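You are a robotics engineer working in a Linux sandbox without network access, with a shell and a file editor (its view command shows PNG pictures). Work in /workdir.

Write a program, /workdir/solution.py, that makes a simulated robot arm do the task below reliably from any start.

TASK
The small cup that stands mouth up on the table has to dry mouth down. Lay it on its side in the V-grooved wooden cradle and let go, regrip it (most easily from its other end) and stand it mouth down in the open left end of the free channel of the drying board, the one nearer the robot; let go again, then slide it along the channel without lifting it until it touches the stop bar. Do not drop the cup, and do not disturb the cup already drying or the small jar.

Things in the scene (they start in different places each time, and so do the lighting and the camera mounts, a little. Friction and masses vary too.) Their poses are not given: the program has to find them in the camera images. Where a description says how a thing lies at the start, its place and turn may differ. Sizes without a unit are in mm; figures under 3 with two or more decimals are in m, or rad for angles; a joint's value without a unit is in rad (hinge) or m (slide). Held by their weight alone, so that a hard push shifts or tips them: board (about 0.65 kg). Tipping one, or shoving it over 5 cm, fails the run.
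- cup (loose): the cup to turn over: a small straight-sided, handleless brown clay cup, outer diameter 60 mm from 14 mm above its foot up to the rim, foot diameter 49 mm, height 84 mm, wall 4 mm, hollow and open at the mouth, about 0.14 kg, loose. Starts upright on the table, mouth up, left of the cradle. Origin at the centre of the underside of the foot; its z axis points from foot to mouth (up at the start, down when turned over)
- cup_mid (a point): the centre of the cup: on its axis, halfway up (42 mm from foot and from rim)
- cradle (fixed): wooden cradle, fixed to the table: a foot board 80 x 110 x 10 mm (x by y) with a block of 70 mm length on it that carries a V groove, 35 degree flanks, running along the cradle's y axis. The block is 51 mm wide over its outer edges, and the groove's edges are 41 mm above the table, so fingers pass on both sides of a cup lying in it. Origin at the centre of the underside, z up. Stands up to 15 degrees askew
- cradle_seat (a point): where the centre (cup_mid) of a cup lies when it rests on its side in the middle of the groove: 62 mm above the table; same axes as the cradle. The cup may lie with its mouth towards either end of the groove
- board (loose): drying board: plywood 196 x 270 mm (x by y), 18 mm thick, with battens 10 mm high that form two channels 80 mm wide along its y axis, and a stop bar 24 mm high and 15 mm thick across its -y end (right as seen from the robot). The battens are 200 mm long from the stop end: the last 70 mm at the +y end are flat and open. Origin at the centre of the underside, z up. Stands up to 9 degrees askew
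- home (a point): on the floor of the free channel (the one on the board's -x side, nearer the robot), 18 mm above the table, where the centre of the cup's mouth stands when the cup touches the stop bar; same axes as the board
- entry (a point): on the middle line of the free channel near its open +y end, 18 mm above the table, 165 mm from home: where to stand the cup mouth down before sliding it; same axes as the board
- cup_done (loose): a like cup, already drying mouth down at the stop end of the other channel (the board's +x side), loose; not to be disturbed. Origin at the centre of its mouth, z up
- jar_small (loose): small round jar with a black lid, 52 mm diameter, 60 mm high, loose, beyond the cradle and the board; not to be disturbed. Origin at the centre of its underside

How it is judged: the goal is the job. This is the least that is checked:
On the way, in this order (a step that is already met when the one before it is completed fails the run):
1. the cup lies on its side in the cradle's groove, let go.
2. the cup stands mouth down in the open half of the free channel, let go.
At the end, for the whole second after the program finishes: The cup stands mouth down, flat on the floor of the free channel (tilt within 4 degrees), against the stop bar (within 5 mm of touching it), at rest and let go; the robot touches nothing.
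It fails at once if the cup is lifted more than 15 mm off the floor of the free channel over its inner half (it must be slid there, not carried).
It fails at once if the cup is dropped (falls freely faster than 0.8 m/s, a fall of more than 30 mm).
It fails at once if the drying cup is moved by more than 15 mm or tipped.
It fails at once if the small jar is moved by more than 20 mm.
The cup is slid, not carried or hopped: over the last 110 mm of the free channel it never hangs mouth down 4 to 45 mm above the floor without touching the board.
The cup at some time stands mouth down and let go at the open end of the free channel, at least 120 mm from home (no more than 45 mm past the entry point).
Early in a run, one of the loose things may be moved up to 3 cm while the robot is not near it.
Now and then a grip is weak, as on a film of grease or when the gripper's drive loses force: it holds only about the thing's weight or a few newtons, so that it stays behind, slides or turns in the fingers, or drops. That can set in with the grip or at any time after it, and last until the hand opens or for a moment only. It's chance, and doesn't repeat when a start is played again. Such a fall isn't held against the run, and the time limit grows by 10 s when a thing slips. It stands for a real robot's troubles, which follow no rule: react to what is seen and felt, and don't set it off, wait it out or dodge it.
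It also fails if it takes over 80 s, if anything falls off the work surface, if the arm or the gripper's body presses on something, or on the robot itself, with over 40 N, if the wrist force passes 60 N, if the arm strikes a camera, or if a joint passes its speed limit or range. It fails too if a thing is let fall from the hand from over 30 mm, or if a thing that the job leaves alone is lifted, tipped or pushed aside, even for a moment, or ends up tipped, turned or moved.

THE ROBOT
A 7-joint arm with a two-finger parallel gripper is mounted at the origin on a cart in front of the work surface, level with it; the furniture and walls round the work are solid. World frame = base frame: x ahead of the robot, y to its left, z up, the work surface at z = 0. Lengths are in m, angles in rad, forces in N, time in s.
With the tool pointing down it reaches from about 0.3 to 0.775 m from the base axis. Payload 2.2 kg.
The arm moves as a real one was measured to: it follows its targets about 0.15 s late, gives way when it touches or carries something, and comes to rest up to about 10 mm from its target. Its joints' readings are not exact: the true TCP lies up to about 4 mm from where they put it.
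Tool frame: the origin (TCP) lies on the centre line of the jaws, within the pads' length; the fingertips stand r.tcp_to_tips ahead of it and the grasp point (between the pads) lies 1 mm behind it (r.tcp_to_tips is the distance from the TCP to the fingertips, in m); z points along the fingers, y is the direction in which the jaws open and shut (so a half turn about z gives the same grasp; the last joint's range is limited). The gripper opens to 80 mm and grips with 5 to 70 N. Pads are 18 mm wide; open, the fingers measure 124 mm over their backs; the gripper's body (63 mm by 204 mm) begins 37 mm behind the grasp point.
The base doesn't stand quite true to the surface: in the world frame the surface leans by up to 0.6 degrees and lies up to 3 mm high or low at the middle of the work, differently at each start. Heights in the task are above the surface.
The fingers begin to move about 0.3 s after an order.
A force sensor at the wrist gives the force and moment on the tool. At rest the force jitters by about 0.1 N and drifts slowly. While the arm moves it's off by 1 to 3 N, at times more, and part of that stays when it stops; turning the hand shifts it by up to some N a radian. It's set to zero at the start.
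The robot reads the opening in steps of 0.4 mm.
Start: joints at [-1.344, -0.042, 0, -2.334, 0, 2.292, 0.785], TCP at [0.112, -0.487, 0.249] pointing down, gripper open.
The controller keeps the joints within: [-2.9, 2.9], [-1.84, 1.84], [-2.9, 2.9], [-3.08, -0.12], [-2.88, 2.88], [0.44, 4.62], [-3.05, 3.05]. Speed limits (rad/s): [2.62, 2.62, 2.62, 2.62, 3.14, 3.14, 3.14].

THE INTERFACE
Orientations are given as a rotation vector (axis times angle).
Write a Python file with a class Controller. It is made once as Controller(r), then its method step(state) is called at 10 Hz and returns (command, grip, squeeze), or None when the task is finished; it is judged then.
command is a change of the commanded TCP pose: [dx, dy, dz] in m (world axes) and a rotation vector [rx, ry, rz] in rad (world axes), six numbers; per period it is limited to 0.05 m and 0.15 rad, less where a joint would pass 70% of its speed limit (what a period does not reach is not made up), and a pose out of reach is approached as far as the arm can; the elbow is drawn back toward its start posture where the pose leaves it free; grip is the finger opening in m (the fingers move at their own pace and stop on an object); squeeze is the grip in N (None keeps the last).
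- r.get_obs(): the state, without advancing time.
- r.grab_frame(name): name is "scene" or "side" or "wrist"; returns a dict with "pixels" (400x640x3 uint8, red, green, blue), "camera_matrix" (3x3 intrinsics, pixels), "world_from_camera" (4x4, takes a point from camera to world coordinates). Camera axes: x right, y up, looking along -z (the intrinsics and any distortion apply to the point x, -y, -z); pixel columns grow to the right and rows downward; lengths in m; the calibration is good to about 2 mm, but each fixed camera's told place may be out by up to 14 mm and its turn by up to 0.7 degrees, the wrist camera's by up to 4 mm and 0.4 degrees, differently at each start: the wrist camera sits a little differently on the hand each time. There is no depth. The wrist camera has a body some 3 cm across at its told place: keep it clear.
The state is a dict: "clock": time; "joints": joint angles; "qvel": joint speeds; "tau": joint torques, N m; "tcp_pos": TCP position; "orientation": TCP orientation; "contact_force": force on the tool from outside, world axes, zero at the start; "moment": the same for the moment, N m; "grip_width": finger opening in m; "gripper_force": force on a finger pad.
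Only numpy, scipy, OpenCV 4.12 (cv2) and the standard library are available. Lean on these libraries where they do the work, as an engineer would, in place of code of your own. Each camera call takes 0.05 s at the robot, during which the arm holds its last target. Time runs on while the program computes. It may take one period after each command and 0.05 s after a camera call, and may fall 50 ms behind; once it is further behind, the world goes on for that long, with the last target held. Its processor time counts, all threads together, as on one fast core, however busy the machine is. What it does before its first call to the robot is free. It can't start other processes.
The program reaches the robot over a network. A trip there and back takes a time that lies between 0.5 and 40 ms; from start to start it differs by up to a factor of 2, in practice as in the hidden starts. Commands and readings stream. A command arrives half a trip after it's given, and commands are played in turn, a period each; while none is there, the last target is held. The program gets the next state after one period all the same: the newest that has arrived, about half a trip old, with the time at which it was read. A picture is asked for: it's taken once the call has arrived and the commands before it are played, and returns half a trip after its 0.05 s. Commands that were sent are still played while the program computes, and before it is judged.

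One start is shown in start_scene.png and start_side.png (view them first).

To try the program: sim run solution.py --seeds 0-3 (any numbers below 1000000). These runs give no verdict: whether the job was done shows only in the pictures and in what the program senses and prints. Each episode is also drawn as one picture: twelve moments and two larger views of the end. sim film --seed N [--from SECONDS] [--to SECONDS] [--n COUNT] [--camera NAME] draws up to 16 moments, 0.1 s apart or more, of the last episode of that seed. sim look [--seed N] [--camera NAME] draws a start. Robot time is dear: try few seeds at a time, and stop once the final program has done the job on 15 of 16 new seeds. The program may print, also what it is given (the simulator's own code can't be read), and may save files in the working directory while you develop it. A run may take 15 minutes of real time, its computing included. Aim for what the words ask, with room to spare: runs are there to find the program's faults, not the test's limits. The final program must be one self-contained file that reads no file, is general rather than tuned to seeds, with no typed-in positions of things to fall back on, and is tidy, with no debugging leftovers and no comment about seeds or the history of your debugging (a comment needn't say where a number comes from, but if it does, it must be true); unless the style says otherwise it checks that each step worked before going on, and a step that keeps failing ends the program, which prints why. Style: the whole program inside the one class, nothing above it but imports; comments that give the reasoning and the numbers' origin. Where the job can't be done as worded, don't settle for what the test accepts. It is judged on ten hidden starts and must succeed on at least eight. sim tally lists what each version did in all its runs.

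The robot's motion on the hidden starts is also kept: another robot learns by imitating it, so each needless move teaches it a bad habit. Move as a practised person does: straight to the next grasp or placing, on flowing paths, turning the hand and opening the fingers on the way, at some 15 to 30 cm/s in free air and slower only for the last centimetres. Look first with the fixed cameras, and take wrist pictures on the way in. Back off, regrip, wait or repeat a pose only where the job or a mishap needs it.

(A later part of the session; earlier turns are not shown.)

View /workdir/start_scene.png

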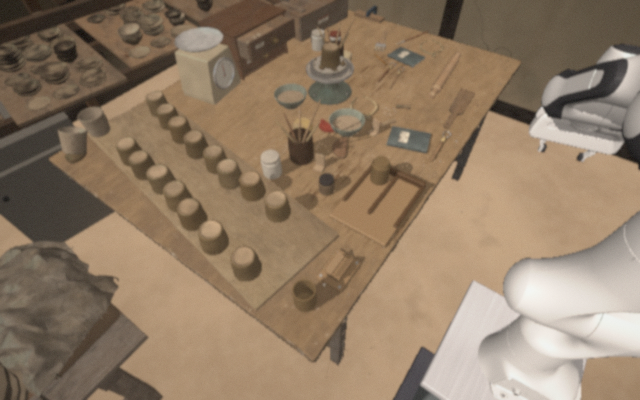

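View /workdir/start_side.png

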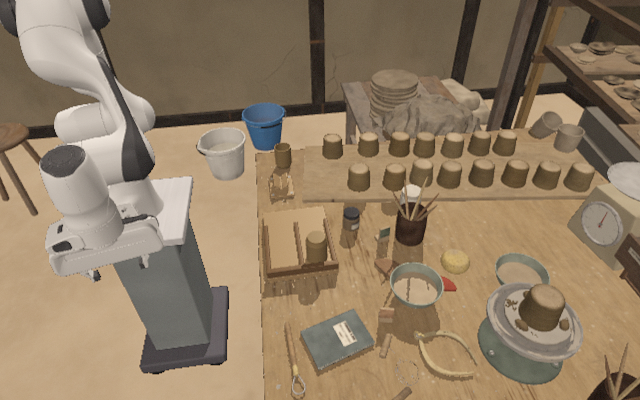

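```bash
cd /workdir; cat > edit1.py <<'E'
s=open('solution.py').read()
s=s.replace('''    #@MOTION_CONSTANTS
''','''    # ---- Grasps ----
    # Each grasp comes in 40 degrees off the cup's axis, so a quarter turn takes the hand from
    # 40 degrees on one side of the vertical to 50 on the other, body and camera clear of the
    # table. The palm, 38 mm behind the TCP, then stays 7 mm off the cup if the TCP lies 15 mm
    # from the rim or 20 mm from the foot (where the pads also reach past the taper).
    SLANT = np.radians(40)
    MOUTH_GRASP, FOOT_GRASP = CUP_HALF - 0.015, 0.020 - CUP_HALF
    MAX_LEAN = np.radians(55)
    OPEN, SQUEEZE = 0.080, 40.0
    # The cup is pushed with the fingertips 24 mm apart, so that it centres between them. With
    # the TCP 55 mm above the table the push is low on the cup, yet the camera under the leaning
    # hand passes 15 mm over the cradle. The cup's axis is then 38 mm ahead of the TCP.
    PUSH_GAP, PUSH_Z, PUSH_REACH = 0.024, 0.055, 0.038
    # The tool's axes at yaw 0 and lean 0. This puts the camera on the +y side; on the other
    # side, leaning left would take the last joint out of its range.
    TOOL = np.array([[0, 1, 0], [1, 0, 0], [0, 0, -1.0]])

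    # ---- Motion ----
    PERIOD = 0.1
    FAST, CREEP, ACCELERATION = 0.30, 0.02, 0.6
    METRIC = np.array([1, 1, 1, 0.14, 0.2])     # the path length that a radian counts for
    MAX_TURN = 0.125                            # per period; the interface allows 0.15
    BUMP = 18.0                                 # well above sensor error, well below the limits
''')
s=s.replace('''        #@MOTION_INIT
''','''        self.state = None
        self.opening = self.OPEN
        self.trail = []                 # the hand poses asked for, latest last
        self.trim = np.zeros(6)         # added to them to cancel the arm's resting error
        self.sent = None                # the target the robot holds, as a matrix
        self.job = self.run()
''')
s=s.replace('''    #@MOTION
''','''    def step(self, state):
        self.state = state
        try:
            return next(self.job, None)
        except RuntimeError as reason:
            print("Giving up:", reason)
            return None

    # ------------------------------------------------------------------ the job

    def run(self):
        """Two carries and a push. After a mishap it goes on from however the cup then lies."""
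        self.sent = self.tool_now()
        yaw = np.arctan2(self.sent[1, 0], self.sent[0, 0]) - np.pi / 2
        self.trail = [np.r_[self.sent[:3, 3], yaw, 0]] * 5
        self.calibrate_wrist()
        self.survey()
        way_in, cradled = self.way_from_start, False
        for _ in range(7):
            if not (cradled and self.in_channel()):
                if not (yield from self.pick(way_in, cradled)):
                    way_in = yield from self.recover("the grasp missed")
                    continue
                cradled = cradled or self.in_cradle()
                onward = self.in_cradle() or (cradled and self.attitude() == "down")
                if not (yield from self.carry(self.entry if onward else self.seat)):
                    way_in = yield from self.recover("the cup slipped")
                    continue
                if not onward:
                    way_in = self.way_over_cup
                    continue
            if (yield from self.slide()):
                print("The cup stands mouth down against the stop bar.")
                return
            way_in = yield from self.recover("the cup did not slide home")
        raise RuntimeError("too many mishaps")

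    def seat(self):
        """In the cradle, mouth to the left: the last grasp then ends behind the cup."""
        pose = self.on("cradle", 0, 0, self.SEAT_Z, np.pi / 2)
        return self.mirrored(pose) if self.get("cup")[4] < -1 else pose

    def entry(self):
        return self.on("board", self.CHANNEL_X, self.ENTRY_Y, self.FLOOR_Z + self.CUP_HALF, np.pi)

    @staticmethod
    def mirrored(pose):
        """The same pose of the cup, as a hand that is turned half round meets it."""
        return np.r_[pose[:3], pose[3] - np.pi, -pose[4]]

    def attitude(self):
        return ("up", "lying", "down")[round(abs(self.get("cup")[4]) / (np.pi / 2))]

    def in_cradle(self):
        cup = self.get("cup")
        offset = self.local("cradle", cup[:3]) - [0, 0, self.SEAT_Z]
        return (np.all(np.abs(offset) < [0.008, 0.025, 0.008]) and abs(cup[4] - np.pi / 2) < 0.2
                and abs(cup[3] - self.get("cradle")[3]) < 0.3)

    def in_channel(self):
        x, y, _ = self.local("board", self.get("cup")[:3])
        return self.attitude() == "down" and abs(x - self.CHANNEL_X) < 0.015 and abs(y) < 0.105

    def grasp(self, cradled):
        """The hand's pose for taking the cup as it now lies."""
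        cup = self.get("cup")
        if self.attitude() == "up":
            along, lean = self.MOUTH_GRASP, -self.SLANT
        elif self.attitude() == "down":
            along, lean = self.FOOT_GRASP, self.SLANT
        elif self.in_cradle():
            along, lean = self.FOOT_GRASP, self.SLANT - np.pi / 2
        else:
            along, lean = 0, 0
        return np.r_[cup[:3] + along * self.turn(cup)[:, 2], cup[3], lean]

    def behind(self, pose, distance, rise=0.0):
        """A hand pose drawn back along the fingers, and raised."""
        return pose + np.r_[distance * self.turn(pose)[:, 2] + [0, 0, rise], 0, 0]

    def way_from_start(self, start, grasp):
        """An arc round the base, over the board and the cradle, with pictures in passing."""
        bend = np.r_[0.85 * grasp[0], 0.8 * start[1], start[2], 0.45 * start[3], 0.4 * grasp[4]]
        looks = [(0.50, ["board", "cradle"]), (0.38, ["cradle", "board"]),
                 (0.22, ["cradle", "cup"]), (0.10, ["cradle", "cup"]), (0.04, ["cup"])]
        return [bend, self.behind(grasp, 0.30, -0.07), self.behind(grasp, 0.08), grasp], looks

    def way_over_cup(self, start, grasp):
        """A hop from the mouth end to the foot end, the fingertips just clearing the cup."""
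        looks = [(0.15, ["cup"]), (0.06, ["cup"])]
        return [self.behind(start, 0.02, 0.045), self.behind(grasp, 0.03, 0.04), grasp], looks

    def way_from_above(self, start, grasp):
        looks = [(0.10, ["cup"]), (0.04, ["cup"])]
        return [self.behind(grasp, 0.05, 0.07), self.behind(grasp, 0.04, 0.02), grasp], looks

    def pick(self, way_in, cradled):
        """Goes to the cup, correcting by the wrist camera, and grips. True if it is held."""
        start, seen = self.trail[-1], []

        def look(names):
            view = self.picture("wrist")
            seen.extend(name for name in names if self.track(name, view))
            return names is not looks[-1][1] or "cup" in seen

        looks = way_in(start, self.grasp(cradled))[1]
        if not (yield from self.move(lambda: way_in(start, self.world(self.grasp(cradled)))[0],
                                     [(left, lambda n=names: look(n)) for left, names in looks])):
            return False
        self.opening = 0.0
        for tick in range(15):
            gap = self.state["grip_width"]
            # The hand settles during the 0.3 s that the fingers take to start.
            yield self.command(self.world(self.grasp(cradled)), trimming=tick < 4)
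            if gap < 0.07 and abs(gap - self.state["grip_width"]) < 0.0005:
                break
        if abs(self.state["grip_width"] - 2 * self.CUP_RADIUS) > 0.004:
            return False
        tool, cup = self.tool_now(), self.get("cup")
        x, _, z = (self.world(cup)[:3] - tool[:3, 3]) @ tool[:3, :3]
        self.hold = np.array([x, z, cup[4] - self.hand_pose(tool)[4]])
        return True

    def carry(self, target):
        """Takes the held cup to target() and lets go. True if it got there."""
        start = self.trail[-1]

        def route():
            # The cup's far end swings through 74 mm below the TCP and must clear the cradle.
            end = self.hand_for(target())
            lift, above = start.copy(), end.copy()
            lift[2] = above[2] = 0.15
            return [lift, above, self.behind(end, 0, 0.006)]

        if not (yield from self.move(route, [(0.3, self.check_hold), (0.08, self.check_hold)])):
            return False
        yield from self.set_down(target())
        return True

    def check_hold(self):
        self.picture("wrist")
        return True

    def set_down(self, place):
        """Lowers the cup until it is felt to rest, and opens the hand."""
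        end = self.hand_for(place)
        pose, forces = self.trail[-1].copy(), [self.state["contact_force"][2]]
        # 3.5 N is the cup's weight taken off the hand, plus room for the sensor's error.
        while forces[-1] - np.median(forces) < 3.5 and pose[2] > end[2] - 0.02:
            pose[2] -= self.CREEP * self.PERIOD
            yield self.command(pose, trimming=self.state["tcp_pos"][2] > end[2] + 0.003)
            forces.append(self.state["contact_force"][2])
        pose[2] += 0.003                # the travel that the lagging arm still had to make
        self.opening, self.hold = self.OPEN, None
        self.reset("cup", place, 0)
        for _ in range(15):
            yield self.command(pose, trimming=False)
            if self.state["grip_width"] > 0.064:
                return
        raise RuntimeError("the hand does not open")

    def slide(self):
        """Drops behind the cup and pushes it to the stop bar. True if it is seen to be there."""
        def pusher(y):
            return self.world(self.on("board", self.CHANNEL_X, y + self.PUSH_REACH, self.PUSH_Z,
                                      self.SLANT))

        def cup_y():
            return self.local("board", self.get("cup")[:3])[1]

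        def narrow():
            self.opening = self.PUSH_GAP
            return True

        def look():
            view = self.picture("wrist")
            seen = self.track("cup", view)
            self.track("board", view)
            return seen and self.in_channel()

        ready = pusher(cup_y() + 0.012)
        if not (yield from self.move(lambda: [self.behind(ready, 0, 0.03), ready], [(0.03, narrow)])):
            return False
        yield self.command(ready)
        if not look():
            return False
        for _ in range(15):
            if self.state["grip_width"] < self.PUSH_GAP + 0.025:
                break
            yield self.command(ready)
        if not (yield from self.move(lambda: [pusher(self.HOME_Y + 0.01)], top_speed=0.10)):
            return False
        y, forces = self.HOME_Y + 0.01, []
        while y > self.HOME_Y - 0.012:
            y -= 0.0015
            yield self.command(pusher(y), trimming=False)
            forces.append(self.state["contact_force"] @ self.turn(self.get("board"))[:, 1])
            if forces[-1] - np.median(forces) > 2.5:
                break
        end = self.trail[-1]
        self.reset("cup", self.entry(), 0)
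        self.mean[self.index["cup"]] = self.on("board", self.CHANNEL_X, self.HOME_Y, 0.06, np.pi)
        yield from self.move(lambda: [pusher(y + 0.025), self.behind(end, 0.06)])
        return look() and cup_y() < self.HOME_Y + 0.004

    def recover(self, reason):
        raise RuntimeError(reason)
        yield

    # ------------------------------------------------------------------ moving

    def tool_now(self):
        return self.transform(self.state["tcp_pos"], self.state["orientation"])

    def hand_pose(self, tool):
        """The pose of a tool matrix, its yaw on the same turn as the one last asked for."""
        turn, asked = tool[:3, :3] @ self.TOOL, self.trail[-1][3]
        yaw = (np.arctan2(turn[1, 0], turn[0, 0]) - asked + np.pi) % (2 * np.pi) - np.pi + asked
        return np.r_[tool[:3, 3], yaw, np.arctan2(-turn[2, 1], turn[2, 2])]

    def held_cup(self, tool, hold):
        """The pose, above the table's surface, of a cup held in the given way."""
        pose = self.hand_pose(tool) + np.r_[tool[:3, :3] @ [hold[0], 0, hold[1]], 0, hold[2]]
        return 2 * pose - self.world(pose)

    def hand_for(self, place):
        """The hand's pose that puts the held cup at a place."""
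        x, z, lean = self.hold
        pose = self.world(place)
        pose[4] = np.clip(pose[4] - lean, -self.MAX_LEAN, self.MAX_LEAN)
        pose[:3] -= self.turn(pose) @ self.TOOL @ [x, 0, z]
        return pose

    def command(self, pose, trimming=True):
        """The command that asks for a hand pose.

        Friction leaves the arm some mm short, so while it moves slowly and freely its error
        is summed into a trim. The readings were measured to trail the commands by 2.7 periods.
        """
        self.trail = self.trail[-4:] + [np.array(pose)]
        if trimming:
            due = 0.7 * self.trail[-4] + 0.3 * self.trail[-3]
            speed = np.linalg.norm((pose - self.trail[0]) * self.METRIC) / (4 * self.PERIOD)
            tool = self.tool_now()
            twist = Rotation.from_matrix(self.turn(due) @ self.TOOL @ tool[:3, :3].T).as_rotvec()
            self.trim += 0.25 / (1 + (speed / 0.1) ** 4) * np.r_[due[:3] - tool[:3, 3], twist]
            limit = np.repeat([0.012, 0.05], 3)
            self.trim = np.clip(self.trim, -limit, limit)
        target = self.transform(pose[:3] + self.trim[:3], self.trim[3:])
        target[:3, :3] = target[:3, :3] @ self.turn(pose) @ self.TOOL
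        change = np.r_[target[:3, 3] - self.sent[:3, 3],
                       Rotation.from_matrix(target[:3, :3] @ self.sent[:3, :3].T).as_rotvec()]
        self.sent = target
        return change, self.opening, self.SQUEEZE

    def move(self, route, events=(), top_speed=FAST):
        """Follows the spline through the hand's pose and the control poses of route().

        The route is asked anew each period, so new estimates bend the path. Each event is
        (path length left, function); it is called once when due and may stop the move by
        returning False, as does a bump or the loss of the cup. True if the end was reached.
        """
        poses, events = np.array([self.trail[-1], *route()]), list(events)
        degree = min(3, len(poses) - 1)
        knots = np.r_[[0] * degree, np.linspace(0, 1, len(poses) - degree + 1), [1] * degree]
        bump = self.BUMP + np.linalg.norm(self.state["contact_force"]) / 2
        progress = speed = 0.0
        while progress < 1:
            poses[1:] += 0.4 * (np.array(route()) - poses[1:])
            spline, ahead = BSpline(knots, poses, degree), np.linspace(progress, 1, 60)
            legs = np.diff(spline(ahead), axis=0)
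            length = np.r_[0, np.cumsum(np.linalg.norm(legs * self.METRIC, axis=1))]
            angle = np.r_[0, np.cumsum(np.linalg.norm(legs[:, 3:], axis=1))]
            speed = min(top_speed, speed + self.ACCELERATION * self.PERIOD,
                        self.CREEP + 3 * length[-1])
            progress = min(np.interp(speed * self.PERIOD, length, ahead),
                           np.interp(self.MAX_TURN, angle, ahead))
            yield self.command(spline(progress))
            if np.linalg.norm(self.state["contact_force"]) > bump:
                return False
            if self.hold is not None and self.state["grip_width"] < 0.045:
                return False
            if events and length[-1] - speed * self.PERIOD < events[0][0]:
                if not events.pop(0)[1]():
                    return False
        return True
''')
s=s.replace('''    #@LOOK
''','''    # ------------------------------------------------------------------ finding things

    def survey(self):
        """Finds the three things in the fixed cameras, anywhere within the arm's reach."""
        views = [self.picture("scene"), self.picture("side")]
        middle = np.array([0.54, 0, 0, 0, 0])
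        self.find("board", views, self.turned(middle, range(-9, 10, 3)), (0.2, 0.45), 0.008)
        self.find("cradle", views, self.turned(middle, range(-15, 16, 5)), (0.2, 0.45), 0.004)
        # Only the strip left of the cradle: the shelf board behind it is full of other cups.
        left = self.get("cradle") + [0, 0.2, self.CUP_HALF, 0, 0]
        self.find("cup", views, [left], (0.12, 0.14), 0.005)

    def find(self, name, views, poses, reach, step):
        """Finds a thing where both fixed cameras show it; each may be out by some 20 mm."""
        shifts = self.grid(*reach, step)
        scores = [self.match(name, view, poses, shifts, step) for view in views]
        columns, window = len(np.unique(shifts[:, 0])), round(0.02 / step)
        agreed = np.mean([ndimage.maximum_filter(s.max(axis=0).reshape(-1, columns), 2 * window + 1)
                          for s in scores], axis=0)
        if agreed.max() < 0.3:
            raise RuntimeError(f"the {name} is not to be seen")
        near = np.abs(shifts - shifts[agreed.argmax()]).max(axis=1) < (window + 0.5) * step
        for view, score in zip(views, scores):
            pose, shift = np.unravel_index(np.where(near, score, -1).argmax(), score.shape)
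            seen = poses[pose] + np.r_[shifts[shift], 0, 0]
            if view is views[0]:
                self.reset(name, seen, [0.03, 0.03, 0, 0 if name == "cup" else 0.1, 0])
            self.refine(name, view, seen)

    def track(self, name, view):
        """Looks for a thing within 40 mm of where it should be. True if it is there."""
        pose = self.get(name)
        turns = [0] if name == "cup" else [-4, 0, 4]
        score, seen = self.search(name, [view], self.turned(pose, turns),
                                  self.grid(0.04, 0.04, 0.004), 0.004)
        if score < 0.55:
            return False
        if name == "cup":
            self.reset(name, seen, [0.01, 0.01, 0.001, 0, 0])
        elif name == "board":
            self.reset(name, seen, [0.01, 0.01, 0, 0.05, 0])
        self.refine(name, view, seen)
        return True
''')
s=s.replace('''    def refine(self, name, view):
        """Fits a thing whose pose is known to a few mm to its screws or outline."""''','''    def refine(self, name, view, pose):
        """Measures the screws or the outline of a thing that appears within 4 mm of a pose."""''')
s=s.replace("pose, mask = self.get(name), self.mask_for(name, view)","mask = self.mask_for(name, view)")
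s=s.replace('''[[0.006, -0.047, 0.008], [0.006, 0.047, 0.008],
                           [0.0, -0.040, 0.0], [0.0, 0.040, 0.0]]''','''[[0.0055, -0.046, 0.008], [0.0055, 0.046, 0.008],
                           [0.0038, -0.0402, -0.0049], [0.0038, 0.0402, -0.0049]]''')
s=s.replace('''            screws = [self.SCREWS @ self.turn(p).T + p[:3] + shifts[:, None] for p in poses]
            return np.array([self.sample(spots, self.project(view, self.world(s))).mean(axis=1)
                             for s in screws])''','''            # Plain wood is due beside each screw, which rules out grey lines and patches.
            probes = np.vstack([self.SCREWS * size for size in (1, [0.4, 1, 1], [1, 0.55, 1])])
            weights = np.repeat([0.25, -0.125, -0.125], 4)
            places = [probes @ self.turn(p).T + p[:3] + shifts[:, None] for p in poses]
            return np.array([self.sample(spots, self.project(view, self.world(p))) @ weights
                             for p in places])''')
open('solution.py','w').write(s)
E
python3 edit1.py; cat > devtail.py <<'E'

import pickle, os, time, sys
np.set_printoptions(precision=4,suppress=True,linewidth=150)
Base=Controller
class Rec:
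    def __init__(s,r): s.r=r; s.frames=[]; s.tcp_to_tips=r.tcp_to_tips
    def grab_frame(s,n):
        f=s.r.grab_frame(n); s.frames.append(dict(f,name=n,fits=[])); return f
    def get_obs(s):
        o=s.r.get_obs(); s.frames[-1]['obs']=o; return o
class Controller(Base):
    def __init__(s,r):
        super().__init__(Rec(r)); s.log=[]; s.txt=[]
    def say(s,*a): s.txt.append('%.2f '%s.state['clock']+' '.join(map(str,a)))
    def picture(s,n):
        v=super().picture(n); v.rec=s.r.frames[-1]; v.k=len(s.r.frames)-1
        v.rec.update(mean=s.mean.copy(),cov=s.cov.copy(),hold=None if s.hold is None else s.hold.copy(),trail=list(s.trail)); return v
    def search(s,name,views,*a):
        r=super().search(name,views,*a); s.say('search',name,[v.k for v in views],'%.2f'%r[0],r[1]); return r
    def refine(s,name,v,p):
        super().refine(name,v,p); v.rec['fits'].append((name,s.mean.copy()))
        s.say('   fit',name,v.name,v.k,s.get(name),'tab',s.get('table'),'cam',s.get('wrist')[:3],s.get('blur'))
    def step(s,st):
        t=time.process_time()
        try: c=super().step(st)
        except Exception:
            import traceback; print(traceback.format_exc()); c=None
        g=s.job; ph=[]
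        while g is not None and hasattr(g,'gi_yieldfrom'): ph.append(g.__name__); g=g.gi_yieldfrom
        s.phase='/'.join(ph[1:])
        if c is not None: c=s.fault(c,st)
        s.log.append(dict(st,ref=s.trail[-1],trim=s.trim.copy(),ph=s.phase,cpu=time.process_time()-t,cmd=c))
        if c is None or len(s.log)%700==0: s.dump()
        return c
    def fault(s,c,st): return c
    def dump(s):
        k=len([f for f in os.listdir('/workdir/data') if f.startswith('r')])
        pickle.dump((s.log,s.r.frames,s.txt,s.mount),open(f'/workdir/data/r{k}.pkl','wb')); print('log',k)
E
cat > show.py <<'E'
from lib import *
from solution import Controller
import sys
class R:
    def grab_frame(s,n): return s.f
    def get_obs(s): return s.f['obs']
def run(k): return pickle.load(open(f'data/r{k}.pkl','rb'))
def ctl(f,mount):
    r=R();r.f=f;c=Controller(r);c.mount=mount;c.mean=f['mean'].copy();c.cov=f['cov'].copy();c.hold=f['hold'];c.trail=f['trail'];c.state=f['obs']
    return c,c.picture(f['name'])
if __name__=='__main__':
  L,F,T,M=run(sys.argv[1]);o=sys.argv[2]
  a,b=(float(x) for x in sys.argv[3:5]) if len(sys.argv)>3 else (0,99)
  if 't' in o: print('\n'.join(t for t in T if a<=float(t.split()[0])<=b))
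  if 'l' in o:
    for l in L:
      if a<=l['clock']<=b: print('%.2f %-14s'%(l['clock'],l['ph']),(l['tcp_pos']*1e3).round(1),'e',((l['tcp_pos']-l['ref'][:3])*1e3).round(1),np.degrees(l['ref'][3:]).round(),'F',l['contact_force'].round(1),'g %.1f %.0f'%(l['grip_width']*1e3,l['gripper_force']),'cpu %.2f'%l['cpu'] if l['cpu']>.03 else '')
  if 'p' in o:
    ims=[]
    for i,f in enumerate(F):
        if not a<=f['obs']['clock']<=b or i<3: continue
        c,v=ctl(f,M);im=(255*(f['pixels']/255)**.7).astype('u1')
        def dots(P,col):
            for p in c.project(v,c.world(P)): cv2.circle(im,tuple(np.clip(p*8,-1e5,1e5).astype(int).tolist()),12,col,-1,cv2.LINE_AA,3)
        if c.hold is not None: dots(c.cup_outline(v,c.held_cup(v.tool,c.hold))[0],(255,0,255))
        for n,m in f['fits']:
            c.mean=m;p=c.get(n);dots(c.SCREWS@c.turn(p).T+p[:3] if n=='cradle' else c.outline(n,v,p)[0],(0,255,0) if n!='board' else (0,200,255))
        cv2.putText(im,'%d %.1f'%(i,f['obs']['clock']),(5,20),0,.7,(255,255,255),2);ims.append(im)
    ims+=[ims[0]*0]*(-len(ims)%3)
    save('pics/o.png',np.vstack([np.hstack(ims[i:i+3]) for i in range(0,len(ims),3)]))
E
cat solution.py devtail.py > dev.py; sim run dev.py --seeds 0; python3 show.py 0 tlp
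```

View /workdir/pics/o.png

```text
seed 0: ran (17.24 s, 0.62 s of it while the program computed)
  peaks (forces smoothed over 0.04 s; joint_speed as a share of its limit): {'wrist_N': 8.37, 'joint_speed': 0.7}
  printed:
    Giving up: the cup did not slide home
    log 0
seed 0 drawn, picture: /workdir/pics/film_16_0.png
1 run
0.00    fit board scene 1 [ 0.4919 -0.2439  0.     -0.1557  0.    ] tab [ 0.0002 -0.0001 -0.0002] cam [-0.004   0.0029  0.0003] [0.]
0.00    fit board side 2 [ 0.4947 -0.2441  0.     -0.1532  0.    ] tab [ 0.0003 -0.0003  0.0007] cam [-0.004   0.0029  0.0003] [0.]
0.00    fit cradle scene 1 [0.4398 0.0336 0.     0.1099 0.    ] tab [ 0.0003 -0.0004  0.0008] cam [-0.004   0.0029  0.0003] [0.]
0.00    fit cradle side 2 [0.4403 0.0323 0.     0.1078 0.    ] tab [ 0.0003 -0.001   0.0025] cam [-0.004   0.0029  0.0003] [0.]
0.00    fit cup scene 1 [0.4357 0.1533 0.042  0.1078 0.    ] tab [ 0.0002 -0.001   0.0024] cam [-0.004   0.0029  0.0003] [0.]
0.00    fit cup side 2 [0.4357 0.1544 0.042  0.1078 0.    ] tab [ 0.0002 -0.0009  0.0016] cam [-0.004   0.0029  0.0003] [0.]
2.70 search board [3] 0.89 [ 0.5057 -0.2414  0.     -0.153   0.    ]
2.70    fit board wrist 3 [ 0.5023 -0.2388  0.     -0.147   0.    ] tab [ 0.0026 -0.001  -0.0004] cam [-0.0043  0.0026 -0.0011] [0.0217]
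2.70 search cradle [3] 0.24 [ 0.4253 -0.0034  0.      0.179   0.    ]
3.17 search cradle [4] 0.67 [0.4413 0.0406 0.     0.179  0.    ]
3.17    fit cradle wrist 4 [0.4437 0.0363 0.     0.1191 0.    ] tab [ 0.0031 -0.0015  0.0021] cam [-0.0044  0.0025 -0.0015] [0.0767]
3.17 search board [4] 1.00 [ 0.5017 -0.2403  0.     -0.1502  0.    ]
3.17    fit board wrist 4 [ 0.5019 -0.241   0.     -0.1494  0.    ] tab [ 0.0031 -0.0011  0.002 ] cam [-0.0044  0.0025 -0.0015] [0.0753]
3.73 search cradle [5] 0.85 [0.4397 0.0363 0.     0.119  0.    ]
3.73    fit cradle wrist 5 [0.4444 0.0354 0.     0.1184 0.    ] tab [ 0.0035 -0.0005  0.003 ] cam [-0.0044  0.0024 -0.0016] [0.0978]
3.73 search cup [5] 1.00 [0.4426 0.1436 0.042  0.1078 0.    ]
3.73    fit cup wrist 5 [0.4409 0.1407 0.0419 0.1078 0.    ] tab [ 0.0035 -0.0002  0.0026] cam [-0.0045  0.0024 -0.0016] [0.0983]
4.18 search cradle [6] 0.43 [0.4405 0.0315 0.     0.1183 0.    ]
4.18 search cup [6] 0.97 [0.4409 0.1407 0.0419 0.1078 0.    ]
4.18    fit cup wrist 6 [0.4414 0.1398 0.0418 0.1078 0.    ] tab [ 0.0033 -0.0003  0.0023] cam [-0.0044  0.0025 -0.0015] [0.1063]
4.44 search cup [7] 0.96 [0.4414 0.1398 0.0418 0.1078 0.    ]
4.44    fit cup wrist 7 [0.4417 0.1399 0.0417 0.1078 0.    ] tab [ 0.0032 -0.0005  0.0021] cam [-0.0043  0.0026 -0.0015] [0.1111]
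10.03 search cup [10] 0.98 [0.4444 0.0353 0.062  0.1176 1.5708]
10.03    fit cup wrist 10 [0.4455 0.0345 0.0616 0.1176 1.5708] tab [ 0.0028 -0.0003  0.0019] cam [-0.0043  0.0026 -0.0016] [0.1111]
10.50 search cup [11] 0.99 [0.4455 0.0345 0.0616 0.1176 1.5708]
10.50    fit cup wrist 11 [0.4455 0.0361 0.0612 0.1176 1.5708] tab [ 0.0027 -0.      0.0013] cam [-0.0043  0.0026 -0.0015] [0.0951]
15.88 search cup [14] 0.58 [ 0.4475 -0.1606  0.06   -0.1521  3.1416]
15.88    fit cup wrist 14 [ 0.4455 -0.162   0.0598 -0.1521  3.1416] tab [ 0.0022 -0.0002  0.0015] cam [-0.0044  0.0026 -0.0018] [0.0954]
15.88 search board [14] 0.52 [ 0.5015 -0.2457  0.     -0.1523  0.    ]
0.00 pick/move      [ 112.2 -486.   248.3] e [-4.4 -1.7  0. ] [-165.   -0.] F [0. 0. 0.] g 80.5 0 cpu 0.47
0.90 pick/move      [ 112.2 -486.   248.3] e [-13.  -5.   0.] [-162.   -1.] F [ 0.  -0.   0.1] g 80.5 0 
1.00 pick/move      [ 113.2 -485.6  248.2] e [-24.8 -10.   -0.1] [-158.   -2.] F [-0.6 -0.1 -0.4] g 80.5 0 
1.10 pick/move      [ 119.  -483.6  247.5] e [-36.  -15.3  -0.7] [-152.   -3.] F [-1.  -0.4 -0.2] g 80.5 0 
1.20 pick/move      [ 130.6 -480.1  246.2] e [-43.4 -20.8  -1.9] [-144.   -4.] F [ 0.2  0.9 -0.6] g 80.1 0 
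1.30 pick/move      [ 146.7 -475.   244.7] e [-46.  -25.4  -3.2] [-137.   -5.] F [-2.5 -0.8 -0.6] g 80.1 0 
1.40 pick/move      [ 165.8 -467.5  243.8] e [-45.3 -28.1  -3.9] [-130.   -7.] F [-0.6  1.7 -1. ] g 80.1 0 
1.50 pick/move      [ 185.7 -457.8  243.7] e [-43.3 -29.4  -3.7] [-123.   -8.] F [-0.   1.2 -0.3] g 80.1 0 
1.60 pick/move      [ 204.4 -447.2  243.9] e [-42.1 -30.5  -3. ] [-116.   -9.] F [-0.9  1.3  0.4] g 80.1 0 
1.70 pick/move      [ 221.9 -436.2  244.1] e [-41.7 -32.   -2.4] [-109.  -11.] F [-1.2 -0.1 -0.4] g 80.1 0 
1.80 pick/move      [ 239.  -424.7  243.8] e [-41.3 -33.9  -2.1] [-102.  -12.] F [-2.8  0.6 -0.7] g 80.1 0 
1.90 pick/move      [ 256.  -412.4  243.4] e [-40.5 -36.   -1.9] [-95. -14.] F [-1.1 -0.8 -0.2] g 80.1 0 
2.00 pick/move      [ 272.7 -399.3  242.8] e [-39.4 -38.3  -1.6] [-88. -15.] F [-1.8 -1.2  0.3] g 80.1 0 
2.10 pick/move      [ 289.1 -385.2  242.1] e [-38.1 -40.8  -1.3] [-81. -17.] F [-2.5 -0.9  1. ] g 80.1 0 
2.20 pick/move      [ 305.1 -370.3  241.3] e [-36.5 -43.6  -0.8] [-74. -18.] F [-4.1 -2.1 -0.1] g 80.1 0 
2.30 pick/move      [ 320.8 -354.9  240.4] e [-34.7 -47.4  -0.3] [-67. -20.] F [-2.5  0.   0.8] g 80.1 0 
2.40 pick/move      [ 335.9 -338.9  239. ] e [-32.4 -51.8   0. ] [-60. -22.] F [-2.5 -2.  -1.7] g 80.1 0 
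2.50 pick/move      [ 350.1 -321.4  237.2] e [-30.  -55.6   0.3] [-54. -23.] F [-3.5 -2.3 -1.2] g 80.1 0 
2.60 pick/move      [ 363.2 -301.4  235.6] e [-27.5 -58.1   1. ] [-47. -25.] F [-3.3 -3.7 -0.8] g 80.1 0 
2.70 pick/move      [ 374.9 -280.2  234.3] e [-25.3 -59.9   2. ] [-41. -26.] F [-2.6 -1.2 -2. ] g 80.1 0 
2.87 pick/move      [ 390.2 -247.3  232.6] e [-18.3 -51.1   3.2] [-35. -28.] F [-1.6 -3.1 -0.3] g 80.1 0 
2.97 pick/move      [ 394.6 -233.2  231.6] e [-21.  -61.8   5.7] [-29. -30.] F [-2.2 -3.3  0.4] g 80.1 0 
3.07 pick/move      [ 400.3 -212.4  230.4] e [-21.4 -66.5   8.5] [-24. -31.] F [-3.1 -2.7 -0.3] g 80.1 0 
3.17 pick/move      [ 407.7 -187.1  228.4] e [-19.8 -68.1  11. ] [-19. -33.] F [-3.4 -3.7 -1.9] g 80.1 0 
3.33 pick/move      [ 417.6 -149.2  222.6] e [-14.6 -57.3  10.6] [-15. -34.] F [ 0.3 -4.  -1.6] g 80.1 0 
3.42 pick/move      [ 420.3 -132.7  219.1] e [-15.8 -67.8  13.7] [-10. -35.] F [-3.2 -4.6  0.1] g 80.1 0 
3.52 pick/move      [ 423.7 -109.8  215.1] e [-15.6 -72.   17.5] [ -6. -36.] F [-1.  -4.6 -2.3] g 80.1 0 
3.62 pick/move      [428.3 -81.9 209.8] e [-13.5 -71.2  21.4] [ -3. -37.] F [-2.8 -4.4 -3.2] g 80.1 0 
3.73 pick/move      [432.2 -53.2 202.8] e [-12.4 -63.8  25.4] [ -0. -38.] F [-3.2 -3.8 -0.6] g 80.1 0 
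3.88 pick/move      [435.3 -13.5 190.3] e [-10.9 -46.9  25.7] [  2. -39.] F [-0.2 -2.2 -2. ] g 80.1 0 
3.98 pick/move      [436.4   0.2 184.1] e [-10.2 -56.6  34.4] [  4. -39.] F [-2.4 -4.4  0.1] g 80.1 0 
4.08 pick/move      [436.9  17.4 176. ] e [ -9.1 -62.6  43.2] [  5. -40.] F [-0.8 -6.7 -0.3] g 80.1 0 
4.18 pick/move      [436.6  40.9 164.3] e [ -8.2 -59.7  49.4] [  6. -40.] F [-0.6 -6.6 -0.6] g 80.1 0 
4.34 pick/move      [436.1  77.  139.9] e [ -7.7 -37.3  38.5] [  6. -40.] F [-1.9 -2.9 -3. ] g 80.1 0 
4.44 pick/move      [436.1  90.5 127.3] e [ -7.  -33.1  35.8] [  6. -40.] F [-1.  -4.2 -1.2] g 80.1 0 
4.60 pick/move      [434.6 110.  107.8] e [ -8.  -19.9  23.4] [  6. -40.] F [-0.8 -2.3 -2.2] g 80.1 0 
4.70 pick/move      [434.9 116.8  99.5] e [ -7.4 -17.4  20.3] [  6. -40.] F [-1.5 -4.6 -1.2] g 80.1 0 
4.80 pick/move      [435.3 122.5  92.9] e [ -6.7 -14.7  17.3] [  6. -40.] F [-1.4 -4.2 -2. ] g 80.1 0 
4.90 pick/move      [435.6 127.6  87.1] e [ -6.2 -11.7  14. ] [  6. -40.] F [-0.7 -4.2 -1.1] g 80.1 0 
5.00 pick/move      [436.3 131.6  82.3] e [-5.4 -8.3 10.1] [  6. -40.] F [-0.8 -4.2 -1.3] g 80.1 0 
5.10 pick           [437.6 134.7  78.5] e [-4.1 -5.2  6.2] [  6. -40.] F [-2.  -3.7 -2.2] g 80.1 0 
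5.20 pick           [439.2 136.9  75.6] e [-2.5 -3.   3.4] [  6. -40.] F [-1.3 -4.5 -2.1] g 80.1 0 
5.30 pick           [440.9 138.   73.9] e [-0.8 -1.9  1.7] [  6. -40.] F [-0.8 -4.  -1.8] g 80.1 0 
5.40 pick           [442.2 138.5  73.1] e [ 0.5 -1.4  0.8] [  6. -40.] F [-1.5 -3.4 -2. ] g 80.1 0 
5.50 pick           [442.9 139.   72.7] e [ 1.1 -0.9  0.4] [  6. -40.] F [-1.6 -4.1 -1.6] g 74.5 0 
5.60 pick           [443.  139.5  72.5] e [ 1.3 -0.4  0.2] [  6. -40.] F [-1.5 -4.2 -1.5] g 65.0 0 
5.70 pick           [443.1 139.9  72.5] e [1.4 0.  0.2] [  6. -40.] F [-1.5 -4.  -0.9] g 60.1 40 
5.80 carry/move     [443.1 140.   72.5] e [ 1.4  0.3 -5.7] [  6. -40.] F [-1.3 -4.  -1.3] g 60.1 40 
5.90 carry/move     [443.1 140.   72.5] e [  1.4   1.5 -16.6] [  6. -38.] F [-1.3 -4.1 -1.4] g 60.1 40 
6.00 carry/move     [443.5 140.3  72.7] e [  1.8   4.8 -28.6] [  6. -35.] F [-0.9 -3.8 -2.1] g 60.1 40 
6.10 carry/move     [445.6 141.   74.7] e [  4.   10.7 -37.5] [  6. -29.] F [-1.  -3.2 -2.9] g 60.1 40 
6.20 carry/move     [450.  140.6  81.6] e [  8.4  16.5 -38.7] [  6. -22.] F [-1.6 -4.1 -2.9] g 60.1 40 
6.30 carry/move     [454.3 137.6  92.6] e [ 12.7  19.6 -32.8] [  6. -15.] F [-2.  -6.  -2.5] g 60.1 40 
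6.47 carry/move     [453.8 133.1 111.6] e [ 12.2  21.4 -16.9] [ 6. -7.] F [-1.9 -4.2 -0.8] g 60.1 40 
6.57 carry/move     [450.5 129.7 117.6] e [  9.   24.1 -12.5] [ 6. -0.] F [-2.8 -5.6 -1.6] g 60.1 40 
6.67 carry/move     [448.7 122.  120.2] e [  7.3  22.6 -10.2] [6. 7.] F [ 0.4 -5.2 -1.4] g 60.1 40 
6.77 carry/move     [447.7 115.9 121.7] e [ 6.3 22.7 -7.6] [ 7. 14.] F [-1.  -5.2 -1.4] g 60.1 40 
6.87 carry/move     [447.5 111.4 122.2] e [ 6.2 24.4 -4.6] [ 7. 21.] F [-0.6 -4.7  0.9] g 60.1 40 
6.97 carry/move     [446.4 107.8 121.1] e [ 5.1 26.9 -1.4] [ 7. 28.] F [-0.3 -4.4 -0.2] g 60.1 40 
7.07 carry/move     [440.8 102.6 118.9] e [-0.4 27.9  3. ] [ 7. 36.] F [-1.8 -4.5  0.2] g 60.1 40 
7.17 carry/move     [435.9  95.6 117.7] e [-5.3 26.2 10.6] [ 7. 42.] F [-1.4 -2.7  2.2] g 60.1 40 
7.33 carry/move     [434.2  85.6 112.4] e [-7.  19.6 14. ] [ 7. 46.] F [-1.  -4.  -0.2] g 60.1 40 
7.43 carry/move     [435.5  80.3 107.4] e [-5.7 16.3 17.2] [ 7. 48.] F [-1.4 -3.2  0.9] g 60.1 40 
7.53 carry/move     [435.7  74.8  99.6] e [-5.5 11.9 16.2] [ 7. 49.] F [-1.1 -3.7  0.4] g 60.1 40 
7.63 carry/move     [435.9  72.1  89.7] e [-5.3  9.6 11.7] [ 7. 50.] F [-1.8 -4.2 -0.2] g 60.1 40 
7.73 carry/move     [437.   70.6  80.6] e [-4.2  8.3  6.6] [ 7. 50.] F [-0.8 -2.5  2.8] g 60.1 40 
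7.83 carry/move     [440.9  69.1  76.3] e [-0.3  6.8  4.9] [ 7. 50.] F [ 0.1 -3.1  2.4] g 60.1 40 
7.93 carry/set_down [443.2  67.5  73.6] e [2.  5.2 4.2] [ 7. 50.] F [ 0.  -2.4  2.9] g 60.1 40 
8.03 carry/set_down [444.4  66.1  71.8] e [3.3 3.8 4.4] [ 7. 50.] F [-0.  -3.7  2.5] g 60.1 40 
8.13 carry/set_down [445.1  64.8  70.9] e [3.9 2.5 5.5] [ 7. 50.] F [-0.  -3.6  2.5] g 60.1 40 
8.23 carry/set_down [445.4  63.3  70.6] e [4.2 1.  7.2] [ 7. 50.] F [ 0.3 -3.3  3.3] g 60.1 40 
8.33 carry/set_down [445.4  62.3  70.1] e [ 4.2 -0.   8.7] [ 7. 50.] F [ 1. -4.  4.] g 60.1 40 
8.43 carry/set_down [445.3  61.9  69.4] e [ 4.2 -0.4 10.1] [ 7. 50.] F [ 1.2 -3.2  5.1] g 60.1 40 
8.53 carry/set_down [445.2  62.   68.9] e [ 4.  -0.3  6.5] [ 7. 50.] F [ 2.2 -2.5  7.9] g 60.1 40 
8.63 carry/set_down [445.2  62.   68.7] e [ 4.1 -0.3  6.3] [ 7. 50.] F [ 2.2 -3.   9.2] g 60.1 40 
8.73 carry/set_down [445.3  61.9  68.8] e [ 4.1 -0.4  6.4] [ 7. 50.] F [ 1.  -2.7  7.3] g 60.1 40 
8.83 carry/set_down [445.3  61.9  68.8] e [ 4.1 -0.4  6.4] [ 7. 50.] F [ 0.3 -2.6  7.1] g 60.1 40 
8.93 pick/move      [443.9  61.   67.5] e [ 2.9 -2.5 -0.6] [ 7. 50.] F [-2.2 -3.9  2.2] g 65.8 0 
9.03 pick/move      [441.4  59.2  64.6] e [  0.5  -4.8 -12.6] [ 7. 47.] F [-1.5 -4.8  2.4] g 74.8 0 
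9.13 pick/move      [441.2  59.1  64.2] e [  0.1  -3.5 -22. ] [ 7. 43.] F [-1.  -4.   1.9] g 79.4 0 
9.23 pick/move      [442.4  60.3  65.7] e [  0.8   1.1 -28. ] [ 7. 36.] F [-2.1 -3.8  0.4] g 79.8 0 
9.33 pick/move      [445.9  62.6  70.8] e [  3.9   7.8 -28.3] [ 7. 29.] F [-0.5 -3.5  0.1] g 80.1 0 
9.43 pick/move      [449.   62.3  78.6] e [  6.4  12.2 -24.3] [ 7. 22.] F [-0.8 -2.   2.3] g 80.1 0 
9.53 pick/move      [450.4  57.1  86.7] e [  7.2  11.8 -18.8] [ 7. 15.] F [-0.3 -3.2  0.7] g 80.1 0 
9.63 pick/move      [450.1  48.9  93.2] e [  6.4   8.5 -13.8] [7. 8.] F [ 1.  -5.1  2.2] g 80.1 0 
9.73 pick/move      [448.8  41.2  97.6] e [  4.5   5.7 -10.2] [7. 1.] F [-1.1 -4.9  1.1] g 80.1 0 
9.83 pick/move      [447.2  35.9 100.2] e [ 2.3  5.2 -7.5] [ 7. -6.] F [-1.3 -4.5  1.4] g 80.1 0 
9.93 pick/move      [446.2  33.1 101.4] e [ 0.7  7.1 -5.4] [  7. -14.] F [-2.1 -3.8 -0.2] g 80.1 0 
10.03 pick/move      [445.5  30.7 101.6] e [-0.9  9.5 -3.1] [  7. -21.] F [-0.8 -2.4 -1.1] g 80.1 0 
10.20 pick/move      [446.1  22.2 101.4] e [-1.   5.6 -0.2] [  7. -28.] F [-0.9 -4.5 -0.4] g 80.1 0 
10.30 pick/move      [442.7  18.7 100.5] e [-5.   6.1  3.6] [  7. -35.] F [-1.1 -4.5  0.3] g 80.1 0 
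10.40 pick/move      [438.5  15.3  99.8] e [-9.6  5.3  8.8] [  7. -41.] F [-2.3 -3.2  0.2] g 80.1 0 
10.50 pick/move      [436.6  10.   98.3] e [-11.8   0.4  13.4] [  7. -45.] F [-1. -5.  1.] g 80.1 0 
10.67 pick/move      [438.1   2.6  90.3] e [-10.3  -7.4  11.4] [  7. -48.] F [-0.2 -6.6  0.1] g 80.1 0 
10.77 pick/move      [440.    4.1  84.8] e [-8.3 -7.  11.2] [  7. -49.] F [-2.1 -5.2 -0.4] g 80.1 0 
10.87 pick/move      [441.2   7.8  79.3] e [-7.  -4.5 10.3] [  7. -50.] F [-1.6 -4.8 -0.9] g 80.1 0 
10.97 pick/move      [442.5   9.9  74. ] e [-5.6 -3.6  8.3] [  7. -50.] F [-0.5 -3.7 -1.5] g 80.1 0 
11.07 pick/move      [442.8  11.6  68.7] e [-5.2 -2.6  4.8] [  7. -50.] F [-0.6 -3.8 -2.1] g 80.1 0 
11.17 pick           [443.6  13.5  64.5] e [-4.4 -0.8  0.7] [  7. -50.] F [-2.5 -3.2 -2. ] g 80.1 0 
11.27 pick           [445.2  14.9  62.3] e [-2.9  0.6 -1.6] [  7. -50.] F [-1.6 -3.6 -1.4] g 80.1 0 
11.37 pick           [447.   15.3  61.8] e [-1.  1. -2.] [  7. -50.] F [-1.6 -3.8 -1.8] g 80.1 0 
11.47 pick           [448.8  14.6  62.4] e [ 0.8  0.3 -1.4] [  7. -50.] F [-1.3 -4.  -2.6] g 80.1 0 
11.57 pick           [450.   14.2  63.5] e [ 1.9 -0.1 -0.4] [  7. -50.] F [-1.4 -3.6 -1.4] g 74.5 0 
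11.67 pick           [450.4  14.6  64.1] e [2.4 0.4 0.3] [  7. -50.] F [-1.4 -4.1 -1.3] g 65.0 0 
11.77 pick           [450.7  15.2  64.6] e [2.7 0.9 0.7] [  7. -50.] F [-1.1 -3.9 -2.5] g 60.1 40 
11.87 carry/move     [450.8  15.4  64.7] e [ 2.8  1.5 -5.1] [  7. -50.] F [-1.7 -3.8 -2.4] g 60.1 40 
11.97 carry/move     [451.   15.5  64.9] e [  2.6   3.8 -15.9] [  7. -49.] F [-1.2 -3.4 -2.9] g 60.1 40 
12.07 carry/move     [451.3  15.5  65.4] e [  2.3   9.7 -28.4] [  6. -46.] F [-1.1 -3.8 -2.8] g 60.1 40 
12.17 carry/move     [452.8  14.6  67.5] e [  2.7  18.7 -38.1] [  5. -40.] F [-1.8 -3.4 -4.5] g 60.1 40 
12.27 carry/move     [457.6  11.3  76.1] e [  5.9  28.9 -39.6] [  4. -33.] F [-1.5 -2.9 -4.2] g 60.1 40 
12.37 carry/move     [462.2   4.8  90.8] e [  9.1  36.  -31.6] [  3. -26.] F [-0.4 -1.7 -4.5] g 60.1 40 
12.47 carry/move     [464.6  -7.9 105.4] e [  9.9  36.9 -21.6] [  1. -19.] F [-2.1 -1.9 -1.5] g 60.1 40 
12.62 carry/move     [463.6 -25.5 122.6] e [ 7.4 32.8 -7.3] [  0. -12.] F [-1.5 -3.8 -0.4] g 60.1 40 
12.72 carry/move     [461.7 -33.  126.7] e [ 3.9 38.8 -5. ] [-1. -5.] F [-1.7 -3.9 -0.8] g 60.1 40 
12.82 carry/move     [461.1 -46.3 127.4] e [ 1.8 39.  -4.8] [-2.  2.] F [-2.  -4.2 -1.9] g 60.1 40 
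12.93 carry/move     [461.8 -61.  128.4] e [ 1.  37.9 -3. ] [-3.  9.] F [-1.3 -5.7 -1.8] g 60.1 40 
13.03 carry/move     [462.8 -74.7 129.7] e [ 0.5 37.8  0.3] [-5. 16.] F [-0.6 -6.4 -1. ] g 60.1 40 
13.12 carry/move     [463.2 -86.9 130.3] e [-0.6 39.1  4.6] [-6. 23.] F [-1.7 -4.4  0.7] g 60.1 40 
13.22 carry/move     [462.3 -98.6 130.8] e [-3.  40.2 10.7] [-7. 30.] F [-1.8 -4.7 -0.3] g 60.1 40 
13.32 carry/move     [ 461.2 -109.2  129.9] e [-5.1 38.2 15.7] [-8. 34.] F [-0.3 -5.   0.2] g 60.1 40 
13.48 carry/move     [ 459.  -124.9  122.4] e [-7.9 28.2 14. ] [-8. 37.] F [-3.1 -3.  -0.4] g 60.1 40 
13.58 carry/move     [ 460.7 -132.8  117.8] e [-6.6 23.8 15. ] [-8. 39.] F [-1.8 -4.   0.1] g 60.1 40 
13.68 carry/move     [ 462.1 -140.5  112.7] e [-5.5 18.1 15. ] [-9. 40.] F [-0.7 -4.   0.3] g 60.1 40 
13.78 carry/move     [ 463.3 -145.7  106.5] e [-4.3 13.7 12.9] [-9. 40.] F [-1.8 -4.4  1. ] g 60.1 40 
13.88 carry/move     [ 464.5 -149.3  100.4] e [-3.1 10.4 10. ] [-9. 41.] F [-2.5 -4.8 -0.5] g 60.1 40 
13.98 carry/move     [ 465.7 -152.2   95.3] e [-1.9  7.6  5.7] [-9. 41.] F [-2.3 -4.   1.6] g 60.1 40 
14.08 carry/set_down [ 466.8 -154.8   91.6] e [-0.8  4.9  4. ] [-9. 41.] F [-1.8 -3.5  1.3] g 60.1 40 
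14.18 carry/set_down [ 467.8 -157.1   89.7] e [0.2 2.7 4. ] [-9. 41.] F [-2.  -3.3  1.9] g 60.1 40 
14.28 carry/set_down [ 468.8 -158.7   89.4] e [1.2 1.  5.8] [-9. 41.] F [-1.5 -3.7  1.1] g 60.1 40 
14.38 carry/set_down [ 469.2 -159.7   88.9] e [1.5 0.  7.3] [-9. 41.] F [-1.8 -3.7  3.8] g 60.1 40 
14.48 carry/set_down [ 469.3 -160.3   88.9] e [ 1.7 -0.5  9.3] [-9. 41.] F [-2.1 -2.9  5.3] g 60.1 40 
14.58 carry/set_down [ 469.4 -160.5   88.9] e [ 1.8 -0.8  6.3] [-9. 41.] F [-2.  -2.5  7.2] g 60.1 40 
14.68 carry/set_down [ 469.5 -160.7   88.9] e [ 1.9 -0.9  6.2] [-9. 41.] F [-2.5 -2.3  9.3] g 60.1 40 
14.78 carry/set_down [ 469.6 -160.8   88.9] e [ 1.9 -1.   6.3] [-9. 41.] F [-1.8 -2.8  6.2] g 60.1 40 
14.88 carry/set_down [ 469.5 -160.9   88.9] e [ 1.9 -1.2  6.3] [-9. 41.] F [-1.6 -3.1  5.7] g 60.1 40 
14.98 slide/move     [ 468.8 -161.3   87.9] e [ 0.3 -7.4  4.8] [-9. 41.] F [-2.  -3.7  1.3] g 65.4 0 
15.08 slide/move     [ 467.4 -161.7   85.4] e [ -2.9 -19.7   2.3] [-9. 40.] F [-2.3 -3.6  1.4] g 74.8 0 
15.18 slide/move     [ 467.7 -160.    84.1] e [ -5.  -33.2   3.8] [-9. 40.] F [-1.9 -4.1  1.3] g 79.4 0 
15.28 slide/move     [ 470.  -153.5   84. ] e [ -4.1 -35.9   9.3] [-9. 40.] F [-1.6 -4.5  1.4] g 79.8 0 
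15.38 slide/move     [ 473.4 -139.8   83. ] e [ -1.4 -26.6  14.5] [-9. 40.] F [-1.2 -5.2  2.2] g 80.1 0 
15.48 slide/move     [ 475.6 -124.2   79.8] e [  0.6 -12.5  16.4] [-9. 40.] F [-1.8 -3.   2.7] g 80.1 0 
15.58 slide/move     [ 475.8 -115.1   74.4] e [ 0.7 -3.8 14.7] [-9. 40.] F [-1.6 -3.9  1.7] g 80.1 0 
15.68 slide/move     [ 474.9 -113.1   68.2] e [-0.2 -1.9 10.7] [-9. 40.] F [-0.8 -3.6  0.9] g 74.5 0 
15.78 slide          [ 474.4 -113.5   62.8] e [-0.7 -2.3  5.3] [-9. 40.] F [-0.9 -3.3  1.2] g 65.0 0 
15.88                [ 474.7 -113.6   59. ] e [-0.4 -2.4  1.5] [-9. 40.] F [-1.  -3.9  0.9] g 55.2 0
```

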